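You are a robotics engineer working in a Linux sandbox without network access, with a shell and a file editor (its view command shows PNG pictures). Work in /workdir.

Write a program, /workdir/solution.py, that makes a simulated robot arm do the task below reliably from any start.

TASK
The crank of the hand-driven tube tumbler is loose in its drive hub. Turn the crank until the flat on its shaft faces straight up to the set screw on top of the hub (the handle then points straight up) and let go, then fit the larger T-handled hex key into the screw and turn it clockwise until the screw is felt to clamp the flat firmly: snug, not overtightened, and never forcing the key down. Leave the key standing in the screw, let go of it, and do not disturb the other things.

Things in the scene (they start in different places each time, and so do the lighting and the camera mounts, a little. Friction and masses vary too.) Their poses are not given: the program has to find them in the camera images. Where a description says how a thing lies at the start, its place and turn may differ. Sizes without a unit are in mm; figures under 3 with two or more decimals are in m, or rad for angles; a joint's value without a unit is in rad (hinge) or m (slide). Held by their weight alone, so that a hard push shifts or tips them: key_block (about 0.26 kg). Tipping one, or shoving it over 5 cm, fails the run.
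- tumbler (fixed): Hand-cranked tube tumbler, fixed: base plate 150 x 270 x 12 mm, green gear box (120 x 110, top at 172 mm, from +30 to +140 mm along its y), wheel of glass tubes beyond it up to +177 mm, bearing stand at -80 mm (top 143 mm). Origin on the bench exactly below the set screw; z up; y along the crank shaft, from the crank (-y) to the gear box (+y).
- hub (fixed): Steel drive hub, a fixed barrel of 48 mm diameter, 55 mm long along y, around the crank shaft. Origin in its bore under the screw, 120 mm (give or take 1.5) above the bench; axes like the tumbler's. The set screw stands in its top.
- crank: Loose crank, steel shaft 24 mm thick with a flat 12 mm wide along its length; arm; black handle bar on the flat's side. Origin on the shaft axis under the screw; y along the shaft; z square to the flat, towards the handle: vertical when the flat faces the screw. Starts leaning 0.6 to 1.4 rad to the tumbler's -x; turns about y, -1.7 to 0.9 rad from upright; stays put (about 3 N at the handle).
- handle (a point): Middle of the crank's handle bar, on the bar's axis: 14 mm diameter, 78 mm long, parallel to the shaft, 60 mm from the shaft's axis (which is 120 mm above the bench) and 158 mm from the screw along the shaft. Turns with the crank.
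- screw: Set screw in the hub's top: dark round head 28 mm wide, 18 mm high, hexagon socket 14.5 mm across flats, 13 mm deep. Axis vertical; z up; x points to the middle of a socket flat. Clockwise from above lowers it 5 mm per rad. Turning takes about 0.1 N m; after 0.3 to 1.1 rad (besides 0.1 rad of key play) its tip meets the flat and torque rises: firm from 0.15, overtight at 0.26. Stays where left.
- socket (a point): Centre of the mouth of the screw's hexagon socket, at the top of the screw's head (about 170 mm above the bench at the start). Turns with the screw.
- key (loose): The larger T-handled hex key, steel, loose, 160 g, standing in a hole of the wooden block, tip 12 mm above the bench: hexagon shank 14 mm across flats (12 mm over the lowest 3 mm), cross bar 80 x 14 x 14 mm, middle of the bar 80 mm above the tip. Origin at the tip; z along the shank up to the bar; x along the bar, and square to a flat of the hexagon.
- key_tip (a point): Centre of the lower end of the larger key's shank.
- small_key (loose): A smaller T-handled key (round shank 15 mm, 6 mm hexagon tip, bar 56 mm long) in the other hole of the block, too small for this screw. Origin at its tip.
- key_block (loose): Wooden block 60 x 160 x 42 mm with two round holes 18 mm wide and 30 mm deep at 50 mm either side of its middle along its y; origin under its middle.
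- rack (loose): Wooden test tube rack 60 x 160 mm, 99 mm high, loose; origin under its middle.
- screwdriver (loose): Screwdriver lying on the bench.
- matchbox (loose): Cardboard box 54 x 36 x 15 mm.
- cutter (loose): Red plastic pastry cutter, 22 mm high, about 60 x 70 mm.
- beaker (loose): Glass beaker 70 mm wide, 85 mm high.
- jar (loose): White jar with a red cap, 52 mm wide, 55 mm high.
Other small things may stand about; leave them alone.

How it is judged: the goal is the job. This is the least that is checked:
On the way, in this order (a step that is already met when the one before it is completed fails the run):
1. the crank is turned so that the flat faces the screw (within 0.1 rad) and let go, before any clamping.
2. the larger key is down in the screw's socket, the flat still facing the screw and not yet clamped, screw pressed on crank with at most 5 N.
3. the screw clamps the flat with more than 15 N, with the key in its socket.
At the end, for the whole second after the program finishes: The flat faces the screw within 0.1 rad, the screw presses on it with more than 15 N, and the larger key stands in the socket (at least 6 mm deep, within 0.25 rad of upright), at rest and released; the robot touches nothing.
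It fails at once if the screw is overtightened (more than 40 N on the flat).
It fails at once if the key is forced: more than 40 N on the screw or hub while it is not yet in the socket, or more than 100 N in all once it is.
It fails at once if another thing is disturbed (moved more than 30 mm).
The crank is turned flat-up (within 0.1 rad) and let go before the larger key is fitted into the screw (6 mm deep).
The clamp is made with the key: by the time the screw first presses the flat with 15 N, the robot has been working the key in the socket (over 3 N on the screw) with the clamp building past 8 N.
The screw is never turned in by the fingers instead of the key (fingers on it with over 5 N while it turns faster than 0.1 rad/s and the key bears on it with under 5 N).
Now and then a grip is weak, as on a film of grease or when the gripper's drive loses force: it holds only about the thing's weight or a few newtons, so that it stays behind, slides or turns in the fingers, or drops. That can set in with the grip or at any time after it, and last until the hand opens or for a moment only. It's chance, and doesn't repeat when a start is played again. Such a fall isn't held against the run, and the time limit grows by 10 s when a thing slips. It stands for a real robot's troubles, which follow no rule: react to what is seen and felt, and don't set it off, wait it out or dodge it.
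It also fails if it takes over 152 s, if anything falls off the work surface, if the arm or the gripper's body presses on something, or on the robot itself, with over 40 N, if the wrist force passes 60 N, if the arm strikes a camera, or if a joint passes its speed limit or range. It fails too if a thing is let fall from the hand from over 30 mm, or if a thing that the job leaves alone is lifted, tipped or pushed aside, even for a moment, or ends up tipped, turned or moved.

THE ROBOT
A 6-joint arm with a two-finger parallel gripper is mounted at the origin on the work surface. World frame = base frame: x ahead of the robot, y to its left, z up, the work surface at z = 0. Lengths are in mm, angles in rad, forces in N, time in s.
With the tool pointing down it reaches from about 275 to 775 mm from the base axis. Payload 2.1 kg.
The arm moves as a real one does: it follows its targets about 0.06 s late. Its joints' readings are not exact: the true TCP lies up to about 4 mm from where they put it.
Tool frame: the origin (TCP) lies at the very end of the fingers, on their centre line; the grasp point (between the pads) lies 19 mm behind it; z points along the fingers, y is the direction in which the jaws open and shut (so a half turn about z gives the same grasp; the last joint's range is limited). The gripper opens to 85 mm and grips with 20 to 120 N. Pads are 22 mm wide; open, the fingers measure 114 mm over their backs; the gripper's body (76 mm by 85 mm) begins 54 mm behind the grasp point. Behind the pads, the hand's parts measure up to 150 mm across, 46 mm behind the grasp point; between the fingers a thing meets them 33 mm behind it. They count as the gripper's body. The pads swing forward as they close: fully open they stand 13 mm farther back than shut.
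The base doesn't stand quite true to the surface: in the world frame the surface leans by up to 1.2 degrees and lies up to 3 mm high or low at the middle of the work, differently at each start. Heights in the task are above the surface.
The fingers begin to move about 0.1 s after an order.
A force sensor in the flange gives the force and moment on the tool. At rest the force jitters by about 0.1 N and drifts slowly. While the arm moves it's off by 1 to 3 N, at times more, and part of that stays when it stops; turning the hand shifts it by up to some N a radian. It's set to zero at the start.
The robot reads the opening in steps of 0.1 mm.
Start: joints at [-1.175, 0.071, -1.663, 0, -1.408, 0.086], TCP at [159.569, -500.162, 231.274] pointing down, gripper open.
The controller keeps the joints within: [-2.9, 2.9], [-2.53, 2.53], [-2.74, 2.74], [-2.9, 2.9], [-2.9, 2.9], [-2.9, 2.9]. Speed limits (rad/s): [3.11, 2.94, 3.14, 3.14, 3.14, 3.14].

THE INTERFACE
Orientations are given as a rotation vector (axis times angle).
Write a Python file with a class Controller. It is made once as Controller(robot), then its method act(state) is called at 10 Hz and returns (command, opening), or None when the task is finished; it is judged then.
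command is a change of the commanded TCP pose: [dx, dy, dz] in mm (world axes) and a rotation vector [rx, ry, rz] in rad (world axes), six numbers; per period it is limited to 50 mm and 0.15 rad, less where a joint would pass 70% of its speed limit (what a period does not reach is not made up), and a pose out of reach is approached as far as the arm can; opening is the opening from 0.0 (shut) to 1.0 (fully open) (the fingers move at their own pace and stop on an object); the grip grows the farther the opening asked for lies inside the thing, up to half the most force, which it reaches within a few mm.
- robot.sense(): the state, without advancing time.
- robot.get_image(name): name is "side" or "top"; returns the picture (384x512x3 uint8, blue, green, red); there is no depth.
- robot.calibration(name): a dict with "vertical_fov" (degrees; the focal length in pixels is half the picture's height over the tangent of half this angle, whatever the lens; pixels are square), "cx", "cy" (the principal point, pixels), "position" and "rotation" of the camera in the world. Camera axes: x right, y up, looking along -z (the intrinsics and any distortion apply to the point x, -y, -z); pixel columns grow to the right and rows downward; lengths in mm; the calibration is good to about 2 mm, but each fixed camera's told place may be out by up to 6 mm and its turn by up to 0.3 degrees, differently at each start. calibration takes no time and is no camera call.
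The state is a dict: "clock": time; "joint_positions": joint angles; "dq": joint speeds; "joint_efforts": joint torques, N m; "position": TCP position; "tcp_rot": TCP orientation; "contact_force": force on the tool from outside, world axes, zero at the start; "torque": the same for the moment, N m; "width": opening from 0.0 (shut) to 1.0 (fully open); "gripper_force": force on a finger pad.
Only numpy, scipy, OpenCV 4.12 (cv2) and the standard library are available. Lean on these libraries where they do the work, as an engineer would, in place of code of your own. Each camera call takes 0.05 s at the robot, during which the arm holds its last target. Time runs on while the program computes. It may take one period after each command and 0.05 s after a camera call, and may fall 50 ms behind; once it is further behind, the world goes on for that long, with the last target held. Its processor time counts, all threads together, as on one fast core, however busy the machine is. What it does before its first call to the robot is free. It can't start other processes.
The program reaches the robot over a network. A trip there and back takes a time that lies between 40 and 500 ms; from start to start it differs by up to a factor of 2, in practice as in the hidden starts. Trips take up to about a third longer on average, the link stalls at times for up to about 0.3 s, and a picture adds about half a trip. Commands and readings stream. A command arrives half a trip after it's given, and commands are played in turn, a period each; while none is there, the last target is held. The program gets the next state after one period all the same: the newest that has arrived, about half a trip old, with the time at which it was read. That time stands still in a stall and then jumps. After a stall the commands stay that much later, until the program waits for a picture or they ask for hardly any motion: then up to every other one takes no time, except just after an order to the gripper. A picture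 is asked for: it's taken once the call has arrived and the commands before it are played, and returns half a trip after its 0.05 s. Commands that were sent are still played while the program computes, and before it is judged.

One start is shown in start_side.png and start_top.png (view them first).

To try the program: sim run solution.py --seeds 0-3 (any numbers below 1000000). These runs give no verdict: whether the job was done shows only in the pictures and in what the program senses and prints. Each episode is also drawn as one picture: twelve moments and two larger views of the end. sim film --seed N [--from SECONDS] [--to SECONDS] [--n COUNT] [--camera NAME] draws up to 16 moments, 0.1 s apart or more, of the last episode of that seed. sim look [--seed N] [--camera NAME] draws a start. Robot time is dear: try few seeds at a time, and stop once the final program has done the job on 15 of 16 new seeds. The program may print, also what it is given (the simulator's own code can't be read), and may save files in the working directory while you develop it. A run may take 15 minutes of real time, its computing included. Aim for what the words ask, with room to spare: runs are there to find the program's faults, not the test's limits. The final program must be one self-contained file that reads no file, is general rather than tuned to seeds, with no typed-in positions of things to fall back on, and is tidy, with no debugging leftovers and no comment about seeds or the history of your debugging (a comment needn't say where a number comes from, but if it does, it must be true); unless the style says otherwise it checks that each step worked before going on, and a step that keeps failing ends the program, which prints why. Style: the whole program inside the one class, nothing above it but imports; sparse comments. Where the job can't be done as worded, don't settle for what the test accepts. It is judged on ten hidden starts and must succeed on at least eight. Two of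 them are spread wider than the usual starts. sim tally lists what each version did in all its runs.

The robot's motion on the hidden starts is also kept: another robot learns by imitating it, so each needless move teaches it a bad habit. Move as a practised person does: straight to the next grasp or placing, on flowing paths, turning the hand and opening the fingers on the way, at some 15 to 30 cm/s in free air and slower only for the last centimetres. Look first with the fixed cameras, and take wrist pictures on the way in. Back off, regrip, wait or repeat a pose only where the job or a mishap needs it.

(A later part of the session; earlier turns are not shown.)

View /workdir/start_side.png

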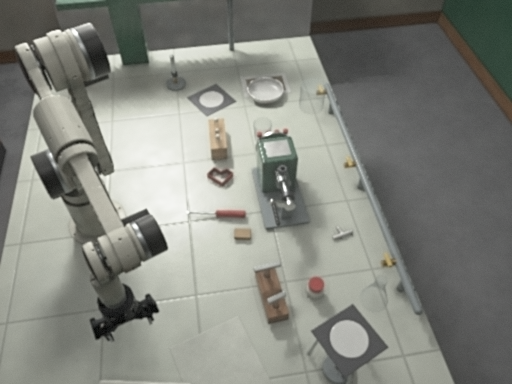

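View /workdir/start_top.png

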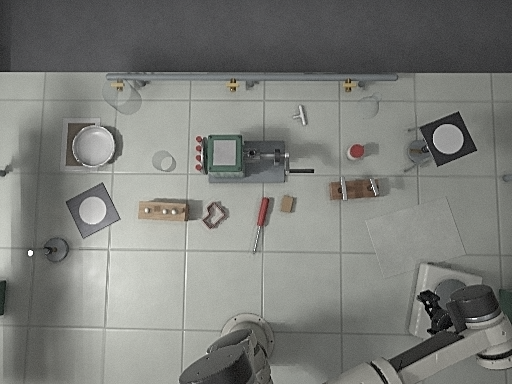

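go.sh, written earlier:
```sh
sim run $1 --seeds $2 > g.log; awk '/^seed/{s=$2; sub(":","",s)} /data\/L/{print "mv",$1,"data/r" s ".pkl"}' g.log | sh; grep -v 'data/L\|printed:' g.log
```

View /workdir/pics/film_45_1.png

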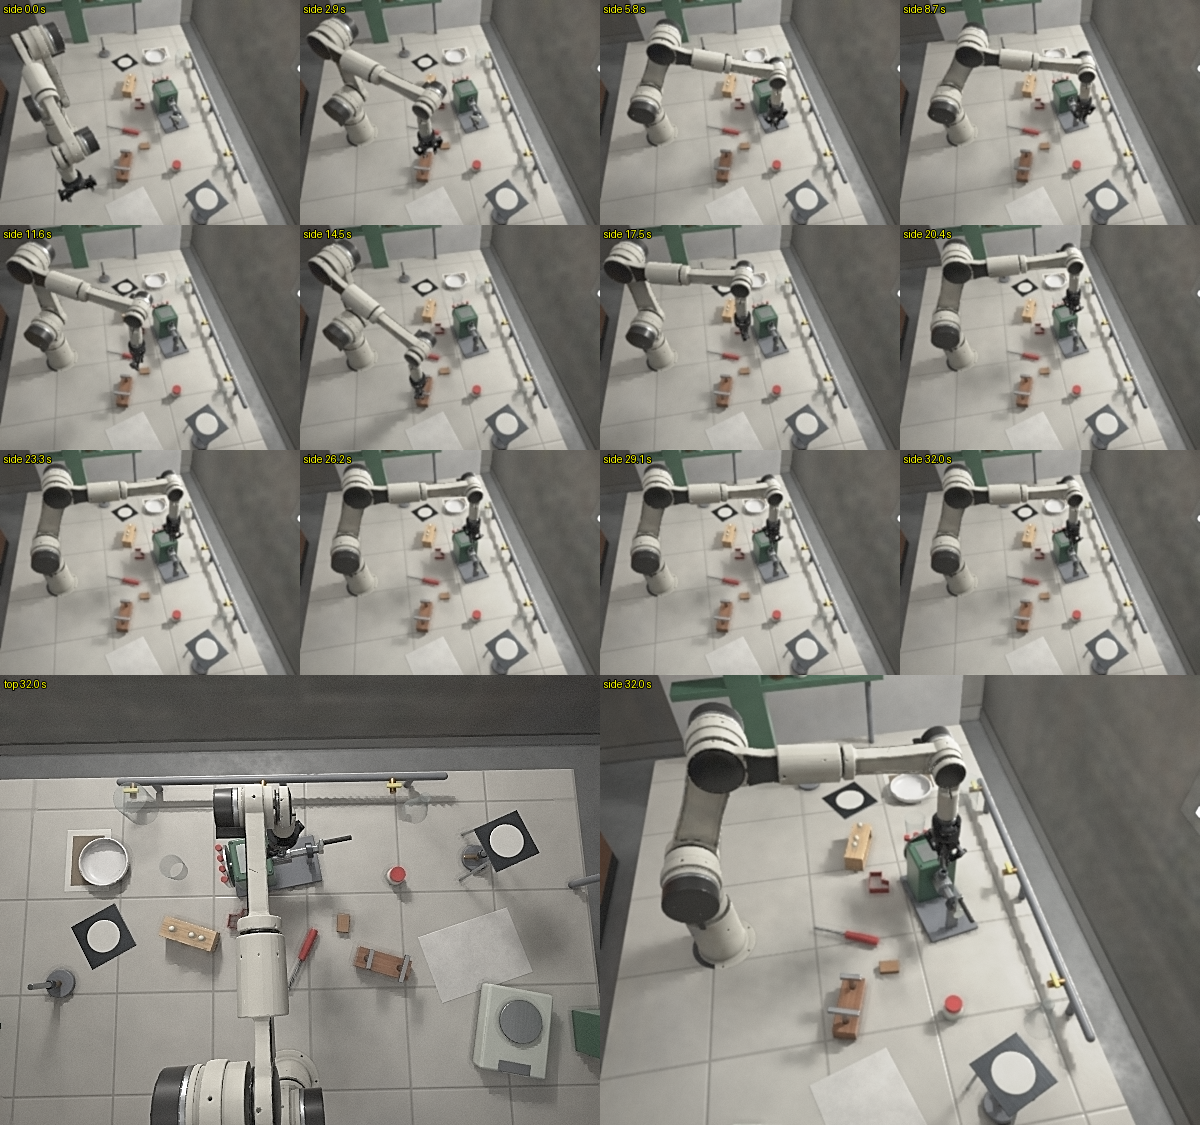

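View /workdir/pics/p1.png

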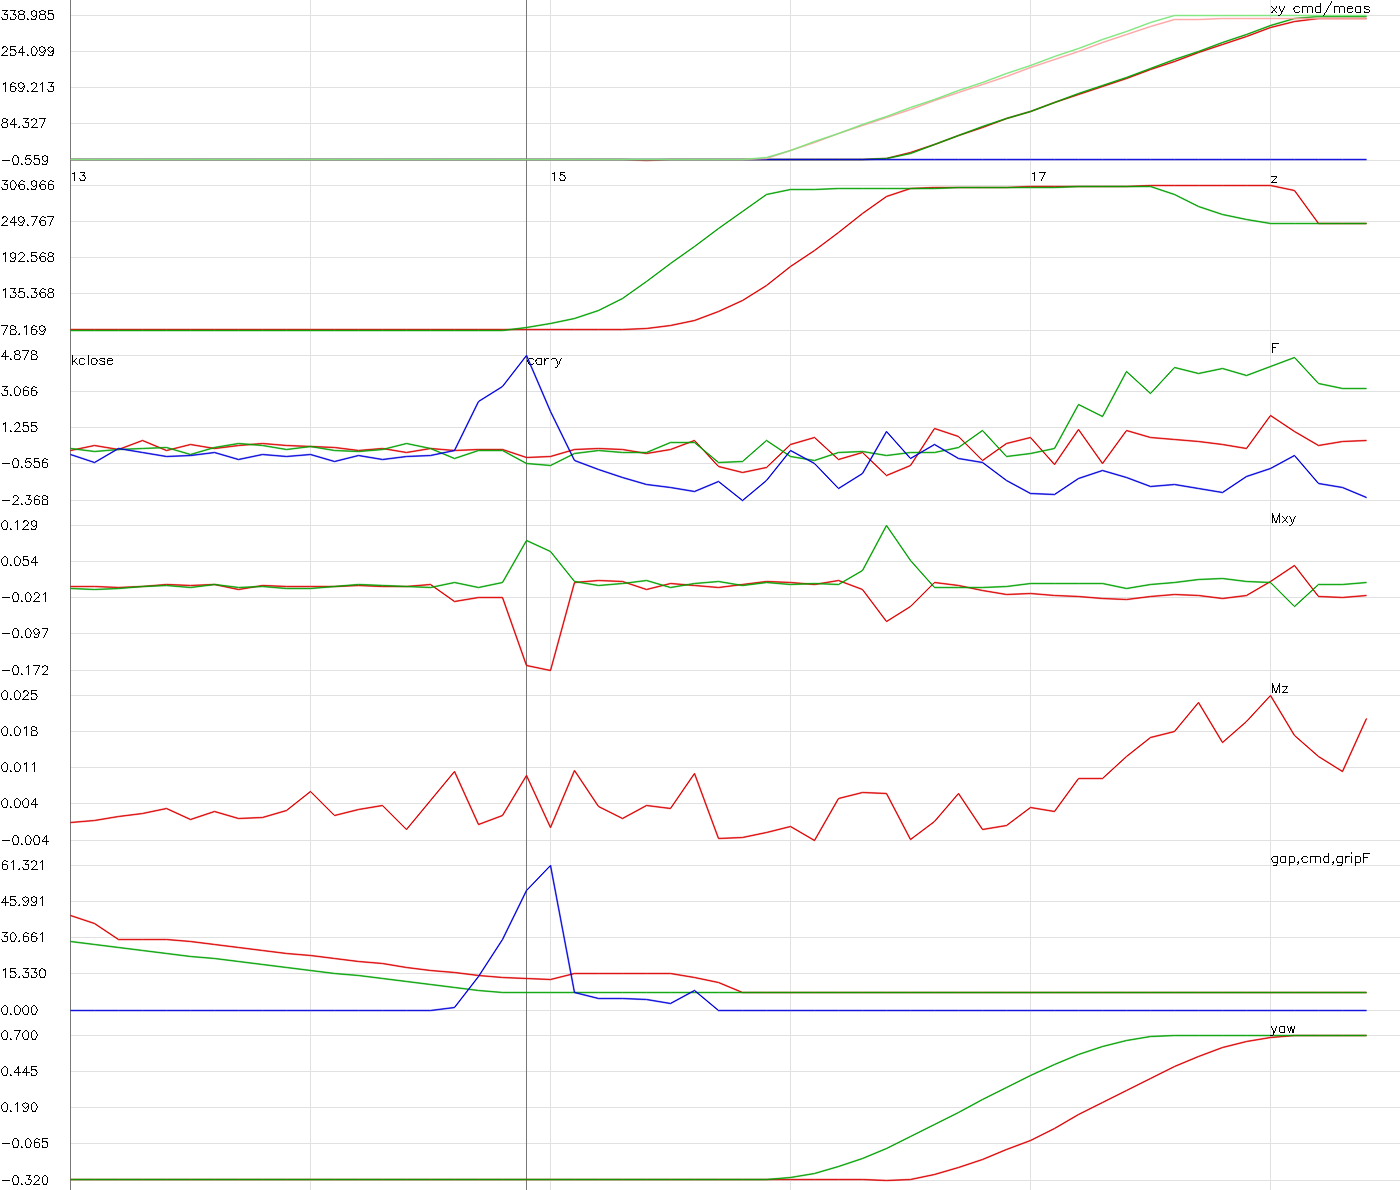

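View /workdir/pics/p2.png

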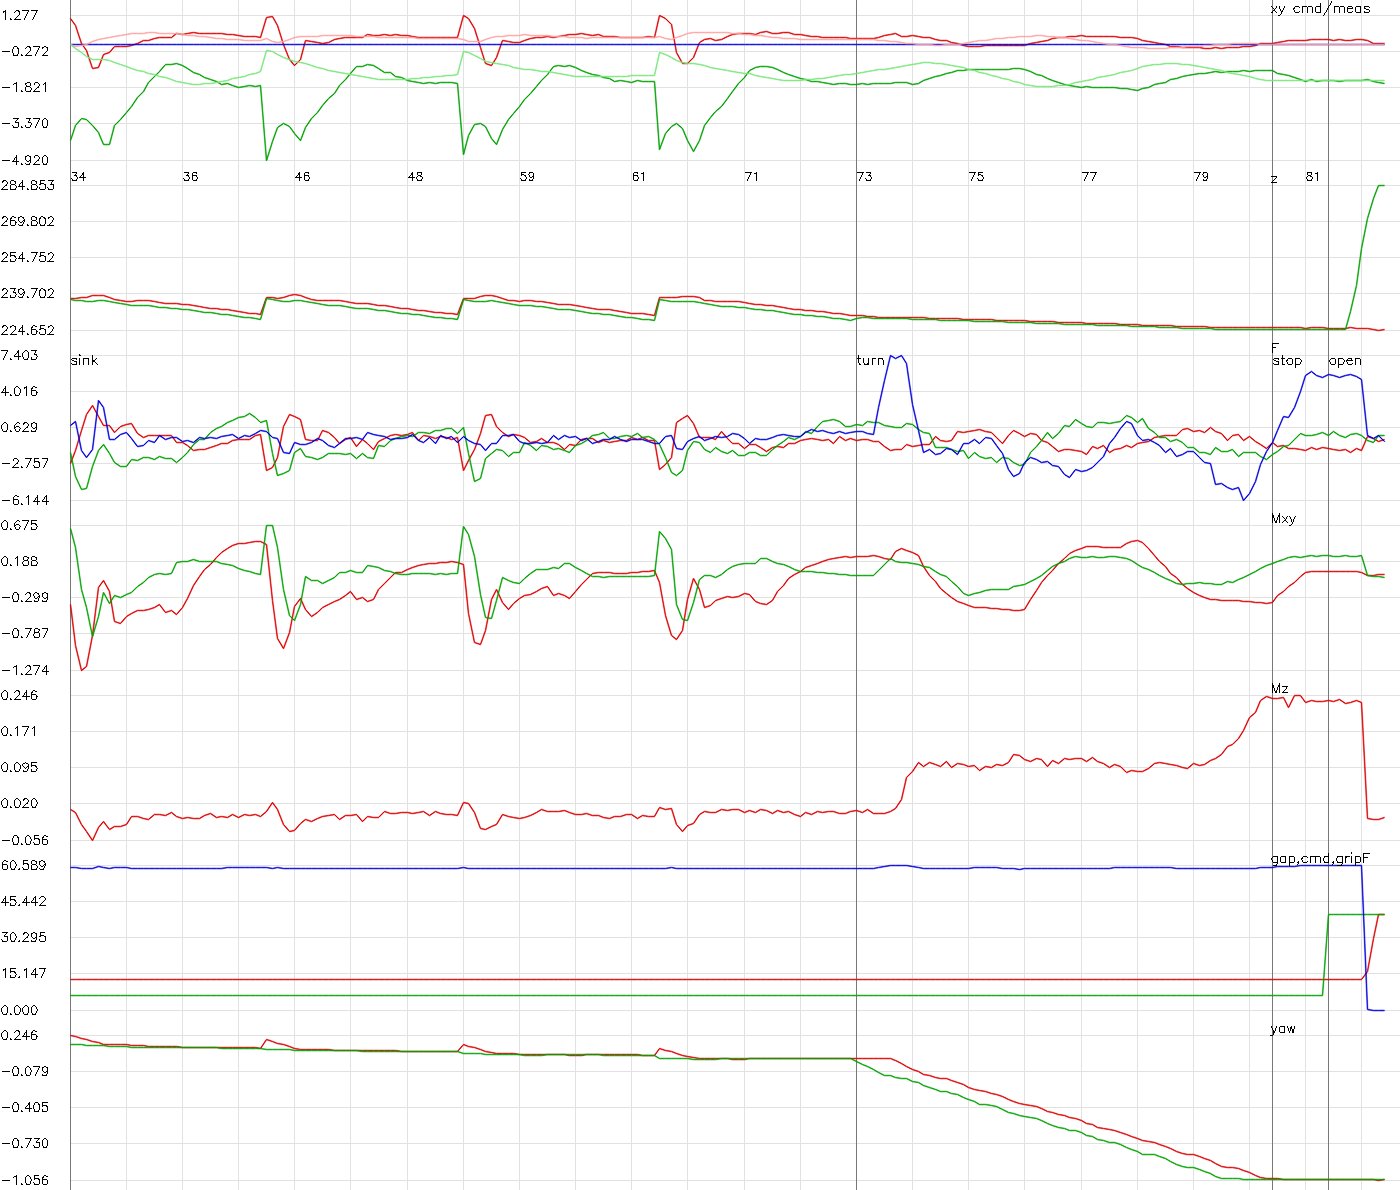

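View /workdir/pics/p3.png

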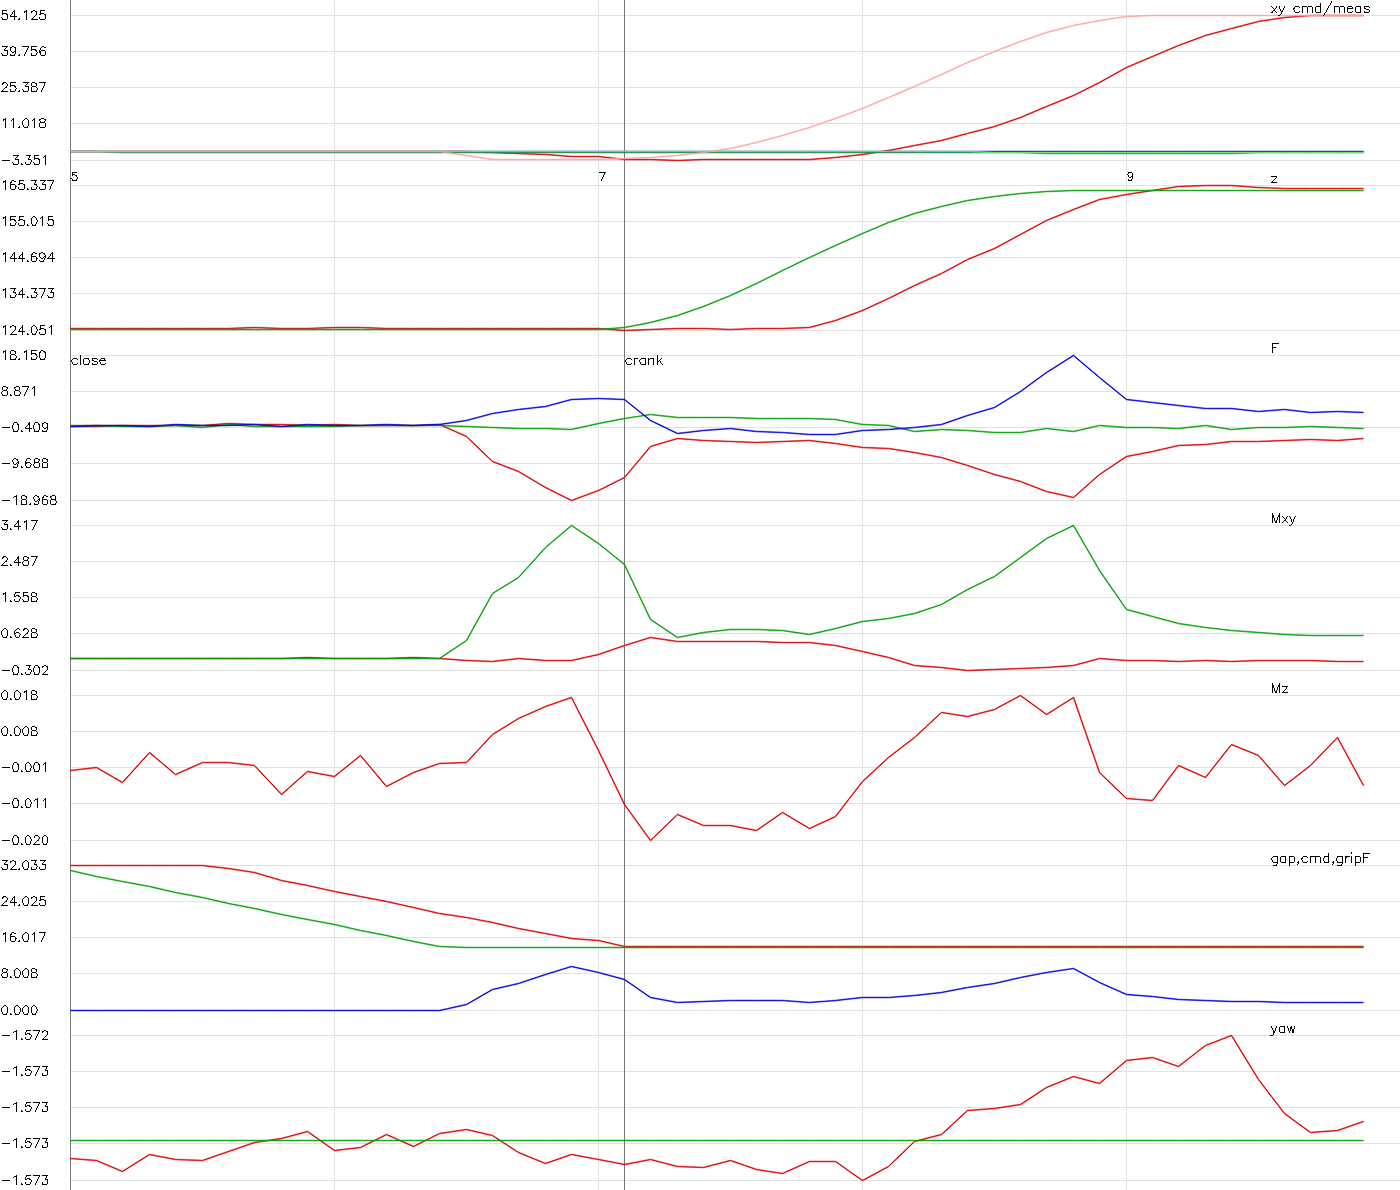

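```bash
cd /workdir; cat > ctl.py <<'E'
    LIFT_YAW = 0.7      # hand yaw on reaching the screw; leaves room to turn clockwise
    TIP = 66            # the held key's tip below the TCP
    LEAD = 5            # screw travel per rad
    TILT = 0.05         # lets one edge of the key dip into the socket first

    class Slip(Exception):
        pass

    def __init__(self, robot):
        self.robot = robot
        self.job = self.run()
        self.free = []
        self.zero = np.zeros((3, 6))
        self.sag = 0.0
        self.tilt = 0.0
        self.phase = 0.0
        self.holding = False

    def act(self, state):
        self.sense(state)
        try:
            return next(self.job, None)
        except RuntimeError as why:
            print("Stopped:", why)
            return None

    # The job

    def run(self):
        self.target, self.attitude = self.at, self.hand
        self.yaw, self.gap = self.hand_yaw, 85
        lean = self.survey()
        for _ in range(3):
            yield from self.turn_crank(lean)
            yield from self.grasp_key()
            lean = self.find_lean(self.look("top"))
            print('lean after',lean) #D
            if lean is None or abs(lean) < 0.06:
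                break
            yield from self.release()
        else:
            raise RuntimeError("the crank does not end up upright")

        for _ in range(5):
            try:
                if self.key_in == "block":
                    yield from self.carry_key()
                if self.key_in == "air":
                    yield from self.find_socket()
                if self.key_in == "mouth":
                    yield from self.seat_key()
                yield from self.tighten()
                break
            except self.Slip:
                print("The key slipped; gripping it again.")
                print(self.tag,self.key_in,self.state['clock'],self.width,self.pinch) #D
                yield from self.recover()
        else:
            raise RuntimeError("the key keeps slipping")
        self.tag='open'
        yield from self.release()
        yield from self.travel([self.target + [0, 0, 55]])
        yield from self.arrive()
        if self.width < 30:
            raise RuntimeError("the hand did not open")

    def turn_crank(self, lean):
        def handle(angle):
            return self.screw_xy + self.rot(self.heading) @ [-60 * np.sin(angle), -160], 120 + 60 * np.cos(angle)

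        def grip(angle):
            return self.place(*handle(angle)) - [0, 0, 16]

        self.tag='go'
        self.gap = 40
        yield from self.travel(self.arch(grip(lean), 230), self.heading - np.pi / 2)
        self.tag='close'
        yield from self.close_on(*handle(lean), width=14.4, gap=13.3, touch=0.8, sigma=0.5)
        if not (yield from self.until(lambda: self.width < 14.5 and self.pinch > 1)):
            raise RuntimeError("the crank's handle is not between the fingers")
        self.tag='crank'
        for t in np.linspace(0, 1, int(8 + 10 * abs(lean)))[1:]:
            yield self.step(grip(lean - (lean + 0.012 * np.sign(lean)) * self.ease(t)))
        yield from self.until(lambda: False, 2)
        self.tag='rel'
        yield from self.release()

    def grasp_key(self):
        self.gap = 40
        grip = self.place(self.key_xy, 98) - [0, 0, 86 - self.TIP]
        yield from self.travel(self.arch(grip, 250), self.key_yaw)
        self.tag='kclose'
        yield from self.close_on(self.key_xy, 98, width=16, gap=6, touch=0.13, sigma=1.5)
        self.key_in = "block"
        self.key_grip = self.target

    def carry_key(self):
        yield from self.confirm_grip()
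        self.tag='carry'
        self.mouth = self.place(self.screw_xy, 172) + [0, 0, self.TIP - 2]
        rise = self.bench_row(self.screw_xy) - self.bench_row(self.key_xy)
        hover = self.mouth + [0, 0, 4 + 2 * np.sqrt(rise @ self.cov @ rise)]
        self.key_in = "air"
        yield from self.travel(self.arch(hover, 300), self.LIFT_YAW, self.TILT)
        yield from self.arrive()

    def find_socket(self):
        """Sets the tip on the screw's head and spirals until it drops or is felt to be caught."""
        self.tag='down'
        while self.force[2] < 2.5:
            if self.at[2] < self.mouth[2] - 28:
                raise RuntimeError("the key does not meet the screw")
            yield self.step([*self.target[:2], self.press(24)])
        print('touch',(self.at-self.mouth).round(1)) #D
        self.tag='search'
        start, self.touch_level = self.target[:2], self.at[2]
        self.phase, pushes = 0.0, [0] * 12
        while self.at[2] > self.touch_level - 1.7 and np.percentile(pushes[-12:], 30) < 0.8:
            radius = min(0.3 + self.phase, 1.2 + 0.12 * self.phase)
            if radius > 10:
                raise RuntimeError("the socket was not found")
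            self.phase += min(1.0 / radius, 0.6)
            yield self.step([*(start + radius * self.rot(self.phase)[:, 0]), self.press(6 if self.force[2] > 1.5 else 12)])
            pushes.append(np.linalg.norm(self.side_force(0.28)) - 0.3 * max(self.force[2], 3))
        self.middle = self.at[:2] + self.side_force(0.28) / 3
        self.key_in = "mouth"
        print('r %.1f mouth'%radius,(self.middle-self.mouth[:2]).round(1),'%.1f'%(self.at[2]-self.touch_level)) #D

    def seat_key(self):
        """Turns and wiggles the key until its hexagon drops in, then lowers it to the bottom."""
        self.tag='align'
        start, caught_at = self.yaw, None
        for _ in range(220):
            if self.at[2] < self.touch_level - 4.8:
                break
            if self.twist > 0.06 and caught_at is None:
                caught_at = self.hand_yaw
                print('caught') #D
            if caught_at is not None and self.twist < -0.05 and self.hand_yaw < caught_at + 0.22:
                print('was in') #D
                break  # held both ways within the play: it had gone straight in
            resting = self.force[2] > 1.5
            if resting:
                backwards = caught_at is not None or self.yaw < start - 1.3
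                if backwards and caught_at is None:
                    caught_at = self.yaw - 1
                self.yaw += 0.009 if backwards else -0.016
            yield self.orbit(1.8, 6 if resting else 14)
        else:
            raise RuntimeError("the key does not drop into the socket")
        print('turned %.2f'%(start-self.yaw)) #D
        self.key_in = "socket"

    def tighten(self):
        self.tag='sink'
        for _ in range(70):
            if self.tilt == 0 and self.force[2] > 6:
                break
            self.tilt = max(self.tilt - 0.005, 0)
            yield self.orbit(0, 24)
        else:
            raise RuntimeError("the key does not reach the bottom of the socket")
        print('seat',(self.at-self.mouth).round(1),'depth %.1f'%(self.touch_level-self.at[2])) #D
        self.tag='turn'
        start, history = self.yaw, []
        for _ in range(300):
            # Pushing on so steep a thread drives it too.
            history.append((self.hand_yaw, self.twist + self.force[2] * self.LEAD / 1000))
            yaws, torques = np.transpose(history)
            earlier = torques[(np.abs(yaws - self.hand_yaw - 0.25) < 0.13) & (torques > 0.05)]
            running = np.clip(np.median(earlier), 0.075, 0.125) if len(earlier) > 3 else 0.1
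            if torques[-2:].mean() > running + 0.11:
                break
            if self.yaw < start - 1.7:
                raise RuntimeError("the screw does not tighten")
            # Never ask for more turn than the clamp could take, however late the readings are.
            allowed = self.hand_yaw - (running + 0.13 - torques[-1]) / 1.25
            turn = np.clip(self.yaw - allowed, 0, 0.02)
            self.yaw -= turn
            yield self.orbit(0, 3 + 10 * self.LEAD * (self.hand_yaw - self.yaw))
        else:
            raise RuntimeError("the screw does not tighten")
        if start - self.hand_yaw < 0.15 and not self.regripped:
            raise RuntimeError("the key jams instead of turning the screw")
        print(f"Screw snug at {self.twist:.2f} N m.")
        print('run %.3f E %.3f turn %.2f'%(running,torques[-1],start-self.hand_yaw)) #D

    def recover(self):
        self.tag='recover'
        self.holding = False
        self.regripped = True
        lifted = self.at[2] - self.key_grip[2]
        if self.key_in == "air" and lifted < 45:
            yield from self.release()
            yield from self.travel([self.key_grip], self.key_yaw)
            self.key_in = "block"
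            yield from self.shut()
        elif self.key_in in ("mouth", "socket"):
            self.yaw = self.hand_yaw + 0.04
            while self.tilt > 0:
                self.tilt = max(self.tilt - 0.01, 0)
                yield self.step([*self.middle, self.target[2]])
            yield from self.release(24)
            yield from self.shut()
            yield from self.confirm_grip()
        else:
            raise RuntimeError("the key was lost")

    # The hand

    def close_on(self, xy, z, width, gap, touch, sigma):
        """Closes slowly; the first finger to touch tells where the thing really is, and the hand follows."""
        jaws = self.rot(self.yaw)[:, 1]
        offset = self.target - self.place(xy, z)
        rested, felt = 0, None
        for _ in range(45):
            if self.gap == gap and felt is not None:
                break
            self.gap = max(self.gap - 1.3, gap)
            yield self.step(self.target + np.clip(self.place(xy, z) + offset - self.target, -1.5, 1.5))
            push = self.side_force(0.2) @ jaws
            if rested < 3:
                self.free.append(self.reading)
                rested += self.width < 39.5
                self.tare(2)
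            elif felt is None and (abs(push) > touch or self.width < width):
                felt = self.at[:2] @ jaws + np.sign(push) * max(self.width - width, 0) / 2 + push / 8
                print('felt %.2f'%(felt-self.place(xy,z)@jaws),jaws.round(2),'z %.0f w %.1f push %.2f'%(z,self.width,push),self.base) #D
                self.learn([jaws @ self.place_rows(xy, z)[:2]], [felt - xy @ jaws], [sigma])

    def shut(self):
        while self.gap > 6:
            self.gap = max(self.gap - 3, 6)
            yield self.step()

    def confirm_grip(self):
        for _ in range(3):
            if (yield from self.until(lambda: self.pinch > 45, 14)):
                self.holding = True
                return
            if self.width < 9:
                raise RuntimeError("the key is not between the fingers")
            print('weak at grip') #D
            yield from self.release(26)
            yield from self.shut()
        raise RuntimeError("the grip on the key stays weak")

    def release(self, gap=40):
        self.holding, self.gap = False, gap
        yield from self.until(lambda: False, 3)

    # Feeling

    def sense(self, state):
        self.state = state #D
        self.hand = Rotation.from_rotvec(state["tcp_rot"])
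        x, _, z = self.hand.as_matrix().T
        self.hand_yaw = np.arctan2(x[1], x[0])
        self.at = state["position"] + self.swing(self.hand)
        self.width, self.pinch = 85 * state["width"], state["gripper_force"]
        self.reading = np.r_[1, x[:2], state["contact_force"], state["torque"]]
        self.force, self.moment = np.split(self.reading[3:] - self.reading[:3] @ self.zero, 2)
        self.twist = -self.moment @ z

    def side_force(self, lever):
        """Sideways force from the moment, which is far less noisy than the force reading."""
        return np.array([-self.moment[1], self.moment[0]]) / lever

    def tare(self, count):
        """Fits the sensor's zero as a function of hand yaw to the readings taken in free air."""
        free = np.array(self.free)
        self.zero = np.linalg.lstsq(free[:, :3], free[:, 3:], rcond=1e-2)[0]
        self.zero[0] += (free[-count:, 3:] - free[-count:, :3] @ self.zero).mean(0)
        self.force, self.moment = np.zeros(3), np.zeros(3)

    # Moving. Targets are TCP places for an upright hand; a tilt pivots about the key's tip.

    def swing(self, attitude):
        return attitude.apply([0, 0, self.TIP]) + [0, 0, self.TIP]

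    def step(self, target=None):
        if self.holding and (self.pinch < 30 or self.width > 15):
            raise self.Slip
        target = self.target if target is None else np.array(target, float)
        attitude = Rotation.from_euler("xzx", [np.pi, self.yaw, self.tilt])
        shift = target - self.swing(attitude) - self.target + self.swing(self.attitude)
        command = np.r_[shift, (attitude * self.attitude.inv()).as_rotvec()]
        self.target, self.attitude = target, attitude
        return command, self.gap / 85

    def until(self, done, limit=20):
        for _ in range(limit):
            if done():
                return True
            yield self.step()
        return done()

    @staticmethod
    def ease(t):
        return t * t * (3 - 2 * t)

    def arch(self, goal, height):
        """A path up, across and down to the goal, with its corners well rounded."""
        across = np.r_[goal[:2] - self.target[:2], 0]
        span = np.linalg.norm(across) + 1e-6
        bends = []
        for end, sign in ((self.target, 1), (goal, -1)):
            corner = np.r_[end[:2], height]
            run = min(span / 2, max(0.6 * (height - end[2]), 70))
            controls = np.array([0.6 * end + 0.4 * corner, corner, corner + sign * run * across / span])
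            bends.append(interpolate.BPoly(controls[:, None], [0, 1])(np.linspace(0, 1, 20))[::sign])
        return np.vstack([*bends, goal])

    def travel(self, points, yaw=None, tilt=0.0):
        points = np.vstack([self.target, points])
        legs = np.r_[0, np.cumsum(np.linalg.norm(np.diff(points, axis=0), axis=1) + 1e-6)]
        s = np.linspace(0, legs[-1], 300)
        path = interpolate.interp1d(legs, points, axis=0)(s)
        level = np.r_[0, np.cumsum(np.linalg.norm(np.diff(path[:, :2], axis=0), axis=1) + 1e-3)]
        change = [0 if yaw is None else yaw - self.yaw, tilt - self.tilt]
        turns = [self.yaw, self.tilt] + np.outer(self.ease(level / level[-1]), change)
        speed = np.minimum(280, 35 + 4 * np.minimum(s, s[-1] - s))
        times = np.r_[0, np.cumsum(np.maximum(np.diff(s) / speed[1:], np.abs(np.diff(turns, axis=0)).max(1) / 1.2))]
        poses = interpolate.interp1d(times, np.c_[path, turns], axis=0)
        for *target, self.yaw, self.tilt in poses(np.linspace(0, times[-1], int(times[-1] * 10) + 2)[1:]):
            yield self.step(target)
            if np.linalg.norm(self.at - points[0]) > 40 and (self.holding or self.width > 30):
                self.free.append(self.reading)

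    def arrive(self):
        if not (yield from self.until(lambda: np.linalg.norm(self.at - self.target) < 1.5, 30)):
            raise RuntimeError("the arm does not reach its target")
        for _ in range(3):
            yield self.step()
            self.free.append(self.reading)
        self.tare(3)
        self.sag = np.clip(self.at[2] - self.target[2], -0.4, 0.4)

    def press(self, force):
        """Next target height. It leads the measured height by a fixed amount, so delays cannot raise the force."""
        surface = self.at[2] - self.sag + self.force[2] / 40
        return self.target[2] + np.clip(0.6 * (surface - force / 10 - self.target[2]), -0.5, 1)

    def orbit(self, radius, force):
        """Presses down while circling a middle that gives way to sideways force."""
        self.phase += 0.7
        self.middle = self.middle + np.clip(0.03 * self.side_force(0.28), -0.3, 0.3)
        return self.step([*(self.middle + radius * self.rot(self.phase)[:, 0]), self.press(force)])

    # Seeing

E
python3 - <<'E'
s=open('ctl.py').read().replace("        self.holding = False\n\n    def act","        self.holding = self.regripped = False\n\n    def act");open('ctl.py','w').write(s)
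s=open('vis.py').read()
s=s.replace("import ndimage,","import interpolate, ndimage,")
a=s.index("    def handle_contrast");b=s.index("    def block_edges")
s=s[:a]+'''    def find_lean(self, top):
        """The crank's lean towards the tumbler's -x; None if the handle is out of sight."""
        def darkness(lean):
            centre = self.screw_xy + self.rot(self.heading) @ [-60 * np.sin(lean), -158]
            colours = self.across(top, centre, self.heading, (7, 36), 120 + 60 * np.cos(lean))
            outside, inside = np.log(np.mean(colours, -1).clip(0) + 40)
            return (outside - inside)[:2]

        leans = np.arange(-0.9, 1.6, 0.01)
        edges = np.array([darkness(lean) for lean in leans])
        best = ndimage.gaussian_filter1d(edges.mean((1, 2)), 2).argmax()
        self.dbg = np.percentile(edges[best], 30, axis=1).min() #D
        return leans[best] if np.percentile(edges[best], 30, axis=1).min() > 0.08 else None

'''+s[b:]
s=s.replace("        self.dbg=np.array(depths)[:,best[0],best[1]]\n","").replace("self.base=base","self.base=base #D")
s=s.replace('''        self.top=top
        return self.find_lean(top, self.screw_xy, self.heading)[0]
''','''        lean = self.find_lean(top)
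        if lean is None:
            raise RuntimeError("the crank's handle is not in the picture")
        return lean
''')
s=s.replace('''(40, 35), (58, 53))
''','''(40, 35), (58, 53))
        if score < 0.15:
            raise RuntimeError("the tumbler is not in the picture")
''').replace('''        tint=self.brown(top(places, 42))
        s, centre, yaw = self.match(tint, places, np.arange(-1.57, 1.57, 0.1), (30, 80), (45, 95))
''','''        contrast, centre, yaw = self.match(self.brown(top(places, 42)), places,
                                           np.arange(-1.57, 1.57, 0.1), (30, 80), (45, 95))
        if contrast < 0.1:
            raise RuntimeError("the key block is not in the picture")
''')
open('vis.py','w').write(s)
s=open('hook.py').read().replace("raw=s.reading(),contact_force=s.wrench()[:3],torque=s.wrench()[3:]","raw=s.reading,position=s.at,contact_force=s.force,torque=np.r_[s.moment[:2],s.twist]");open('hook.py','w').write(s)
E
sed -i "s/grep -v 'data\/L/sed 's,(forces.*limit),,' g.log | grep -v 'data\/L/; s/printed:' g.log/printed:'/" go.sh
python3 mk.py; sh go.sh dev.py 4-11
```

```text
seed 4: ran (8.67 s, 0.32 s of it while the program computed)
  peaks : {'wrist_N': 7.95, 'joint_speed': 0.27}
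    Traceback (most recent call last):
      File "/workdir/dev.py", line 574, in act
        try:out=super().act(st)
                ~~~~~~~~~~~^^^^
      File "/workdir/dev.py", line 29, in act
        return next(self.job, None)
      File "/workdir/dev.py", line 41, in run
        yield from self.turn_crank(lean)
      File "/workdir/dev.py", line 85, in turn_crank
        yield from self.close_on(*handle(lean), width=14.4, gap=13.3, touch=0.8, sigma=0.5)
      File "/workdir/dev.py", line 235, in close_on
        print('felt %.2f'%(felt-self.place(xy,z)@jaws),jaws.round(2),'z %.0f w %.1f push %.2f'%(z,self.width,push),self.base) #D
                                ~~~~~~~~~~~~~~~~^~~~~
    ValueError: matmul: Input operand 1 has a mismatch in its core dimension 0, with gufunc signature (n?,k),(k,m?)->(n?,m?) (size 2 is different from 3)
    
seed 5: ran (8.68 s, 0.33 s of it while the program computed)
  peaks : {'wrist_N': 5.25, 'joint_speed': 0.27}
    Traceback (most recent call last):
      File "/workdir/dev.py", line 574, in act
        try:out=super().act(st)
                ~~~~~~~~~~~^^^^
      File "/workdir/dev.py", line 29, in act
        return next(self.job, None)
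      File "/workdir/dev.py", line 41, in run
        yield from self.turn_crank(lean)
      File "/workdir/dev.py", line 85, in turn_crank
        yield from self.close_on(*handle(lean), width=14.4, gap=13.3, touch=0.8, sigma=0.5)
      File "/workdir/dev.py", line 235, in close_on
        print('felt %.2f'%(felt-self.place(xy,z)@jaws),jaws.round(2),'z %.0f w %.1f push %.2f'%(z,self.width,push),self.base) #D
                                ~~~~~~~~~~~~~~~~^~~~~
    ValueError: matmul: Input operand 1 has a mismatch in its core dimension 0, with gufunc signature (n?,k),(k,m?)->(n?,m?) (size 2 is different from 3)
    
seed 6: ran (8.27 s, 0.31 s of it while the program computed)
  peaks : {'wrist_N': 11.52, 'joint_speed': 0.29}
    Traceback (most recent call last):
      File "/workdir/dev.py", line 574, in act
        try:out=super().act(st)
                ~~~~~~~~~~~^^^^
      File "/workdir/dev.py", line 29, in act
        return next(self.job, None)
      File "/workdir/dev.py", line 41, in run
        yield from self.turn_crank(lean)
      File "/workdir/dev.py", line 85, in turn_crank
        yield from self.close_on(*handle(lean), width=14.4, gap=13.3, touch=0.8, sigma=0.5)
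      File "/workdir/dev.py", line 235, in close_on
        print('felt %.2f'%(felt-self.place(xy,z)@jaws),jaws.round(2),'z %.0f w %.1f push %.2f'%(z,self.width,push),self.base) #D
                                ~~~~~~~~~~~~~~~~^~~~~
    ValueError: matmul: Input operand 1 has a mismatch in its core dimension 0, with gufunc signature (n?,k),(k,m?)->(n?,m?) (size 2 is different from 3)
    
seed 7: ran (7.5 s, 0.33 s of it while the program computed)
  peaks : {'wrist_N': 11.66, 'joint_speed': 0.3}
    Traceback (most recent call last):
      File "/workdir/dev.py", line 574, in act
        try:out=super().act(st)
                ~~~~~~~~~~~^^^^
      File "/workdir/dev.py", line 29, in act
        return next(self.job, None)
      File "/workdir/dev.py", line 41, in run
        yield from self.turn_crank(lean)
      File "/workdir/dev.py", line 85, in turn_crank
        yield from self.close_on(*handle(lean), width=14.4, gap=13.3, touch=0.8, sigma=0.5)
      File "/workdir/dev.py", line 235, in close_on
        print('felt %.2f'%(felt-self.place(xy,z)@jaws),jaws.round(2),'z %.0f w %.1f push %.2f'%(z,self.width,push),self.base) #D
                                ~~~~~~~~~~~~~~~~^~~~~
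    ValueError: matmul: Input operand 1 has a mismatch in its core dimension 0, with gufunc signature (n?,k),(k,m?)->(n?,m?) (size 2 is different from 3)
    
seed 8: ran (8.63 s, 0.33 s of it while the program computed)
  peaks : {'wrist_N': 11.73, 'joint_speed': 0.21}
    Traceback (most recent call last):
      File "/workdir/dev.py", line 574, in act
        try:out=super().act(st)
                ~~~~~~~~~~~^^^^
      File "/workdir/dev.py", line 29, in act
        return next(self.job, None)
      File "/workdir/dev.py", line 41, in run
        yield from self.turn_crank(lean)
      File "/workdir/dev.py", line 85, in turn_crank
        yield from self.close_on(*handle(lean), width=14.4, gap=13.3, touch=0.8, sigma=0.5)
      File "/workdir/dev.py", line 235, in close_on
        print('felt %.2f'%(felt-self.place(xy,z)@jaws),jaws.round(2),'z %.0f w %.1f push %.2f'%(z,self.width,push),self.base) #D
                                ~~~~~~~~~~~~~~~~^~~~~
    ValueError: matmul: Input operand 1 has a mismatch in its core dimension 0, with gufunc signature (n?,k),(k,m?)->(n?,m?) (size 2 is different from 3)
    
seed 9: ran (8.6 s, 0.37 s of it while the program computed)
  peaks : {'wrist_N': 5.15, 'joint_speed': 0.2}
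    Traceback (most recent call last):
      File "/workdir/dev.py", line 574, in act
        try:out=super().act(st)
                ~~~~~~~~~~~^^^^
      File "/workdir/dev.py", line 29, in act
        return next(self.job, None)
      File "/workdir/dev.py", line 41, in run
        yield from self.turn_crank(lean)
      File "/workdir/dev.py", line 85, in turn_crank
        yield from self.close_on(*handle(lean), width=14.4, gap=13.3, touch=0.8, sigma=0.5)
      File "/workdir/dev.py", line 235, in close_on
        print('felt %.2f'%(felt-self.place(xy,z)@jaws),jaws.round(2),'z %.0f w %.1f push %.2f'%(z,self.width,push),self.base) #D
                                ~~~~~~~~~~~~~~~~^~~~~
    ValueError: matmul: Input operand 1 has a mismatch in its core dimension 0, with gufunc signature (n?,k),(k,m?)->(n?,m?) (size 2 is different from 3)
    
seed 10: ran (8.5 s, 0.32 s of it while the program computed)
  peaks : {'wrist_N': 8.67, 'joint_speed': 0.26}
    Traceback (most recent call last):
      File "/workdir/dev.py", line 574, in act
        try:out=super().act(st)
                ~~~~~~~~~~~^^^^
      File "/workdir/dev.py", line 29, in act
        return next(self.job, None)
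      File "/workdir/dev.py", line 41, in run
        yield from self.turn_crank(lean)
      File "/workdir/dev.py", line 85, in turn_crank
        yield from self.close_on(*handle(lean), width=14.4, gap=13.3, touch=0.8, sigma=0.5)
      File "/workdir/dev.py", line 235, in close_on
        print('felt %.2f'%(felt-self.place(xy,z)@jaws),jaws.round(2),'z %.0f w %.1f push %.2f'%(z,self.width,push),self.base) #D
                                ~~~~~~~~~~~~~~~~^~~~~
    ValueError: matmul: Input operand 1 has a mismatch in its core dimension 0, with gufunc signature (n?,k),(k,m?)->(n?,m?) (size 2 is different from 3)
    
seed 11: ran (7.8 s, 0.33 s of it while the program computed)
  peaks : {'wrist_N': 16.0, 'joint_speed': 0.26}
    Traceback (most recent call last):
      File "/workdir/dev.py", line 574, in act
        try:out=super().act(st)
                ~~~~~~~~~~~^^^^
      File "/workdir/dev.py", line 29, in act
        return next(self.job, None)
      File "/workdir/dev.py", line 41, in run
        yield from self.turn_crank(lean)
      File "/workdir/dev.py", line 85, in turn_crank
        yield from self.close_on(*handle(lean), width=14.4, gap=13.3, touch=0.8, sigma=0.5)
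      File "/workdir/dev.py", line 235, in close_on
        print('felt %.2f'%(felt-self.place(xy,z)@jaws),jaws.round(2),'z %.0f w %.1f push %.2f'%(z,self.width,push),self.base) #D
                                ~~~~~~~~~~~~~~~~^~~~~
    ValueError: matmul: Input operand 1 has a mismatch in its core dimension 0, with gufunc signature (n?,k),(k,m?)->(n?,m?) (size 2 is different from 3)
    
seed 4 drawn, picture: /workdir/pics/film_53_4.png
seed 5 drawn, picture: /workdir/pics/film_53_5.png
seed 6 drawn, picture: /workdir/pics/film_53_6.png
seed 7 drawn, picture: /workdir/pics/film_53_7.png
seed 8 drawn, picture: /workdir/pics/film_53_8.png
seed 9 drawn, picture: /workdir/pics/film_53_9.png
seed 10 drawn, picture: /workdir/pics/film_53_10.png
seed 11 drawn, picture: /workdir/pics/film_53_11.png
8 run
```

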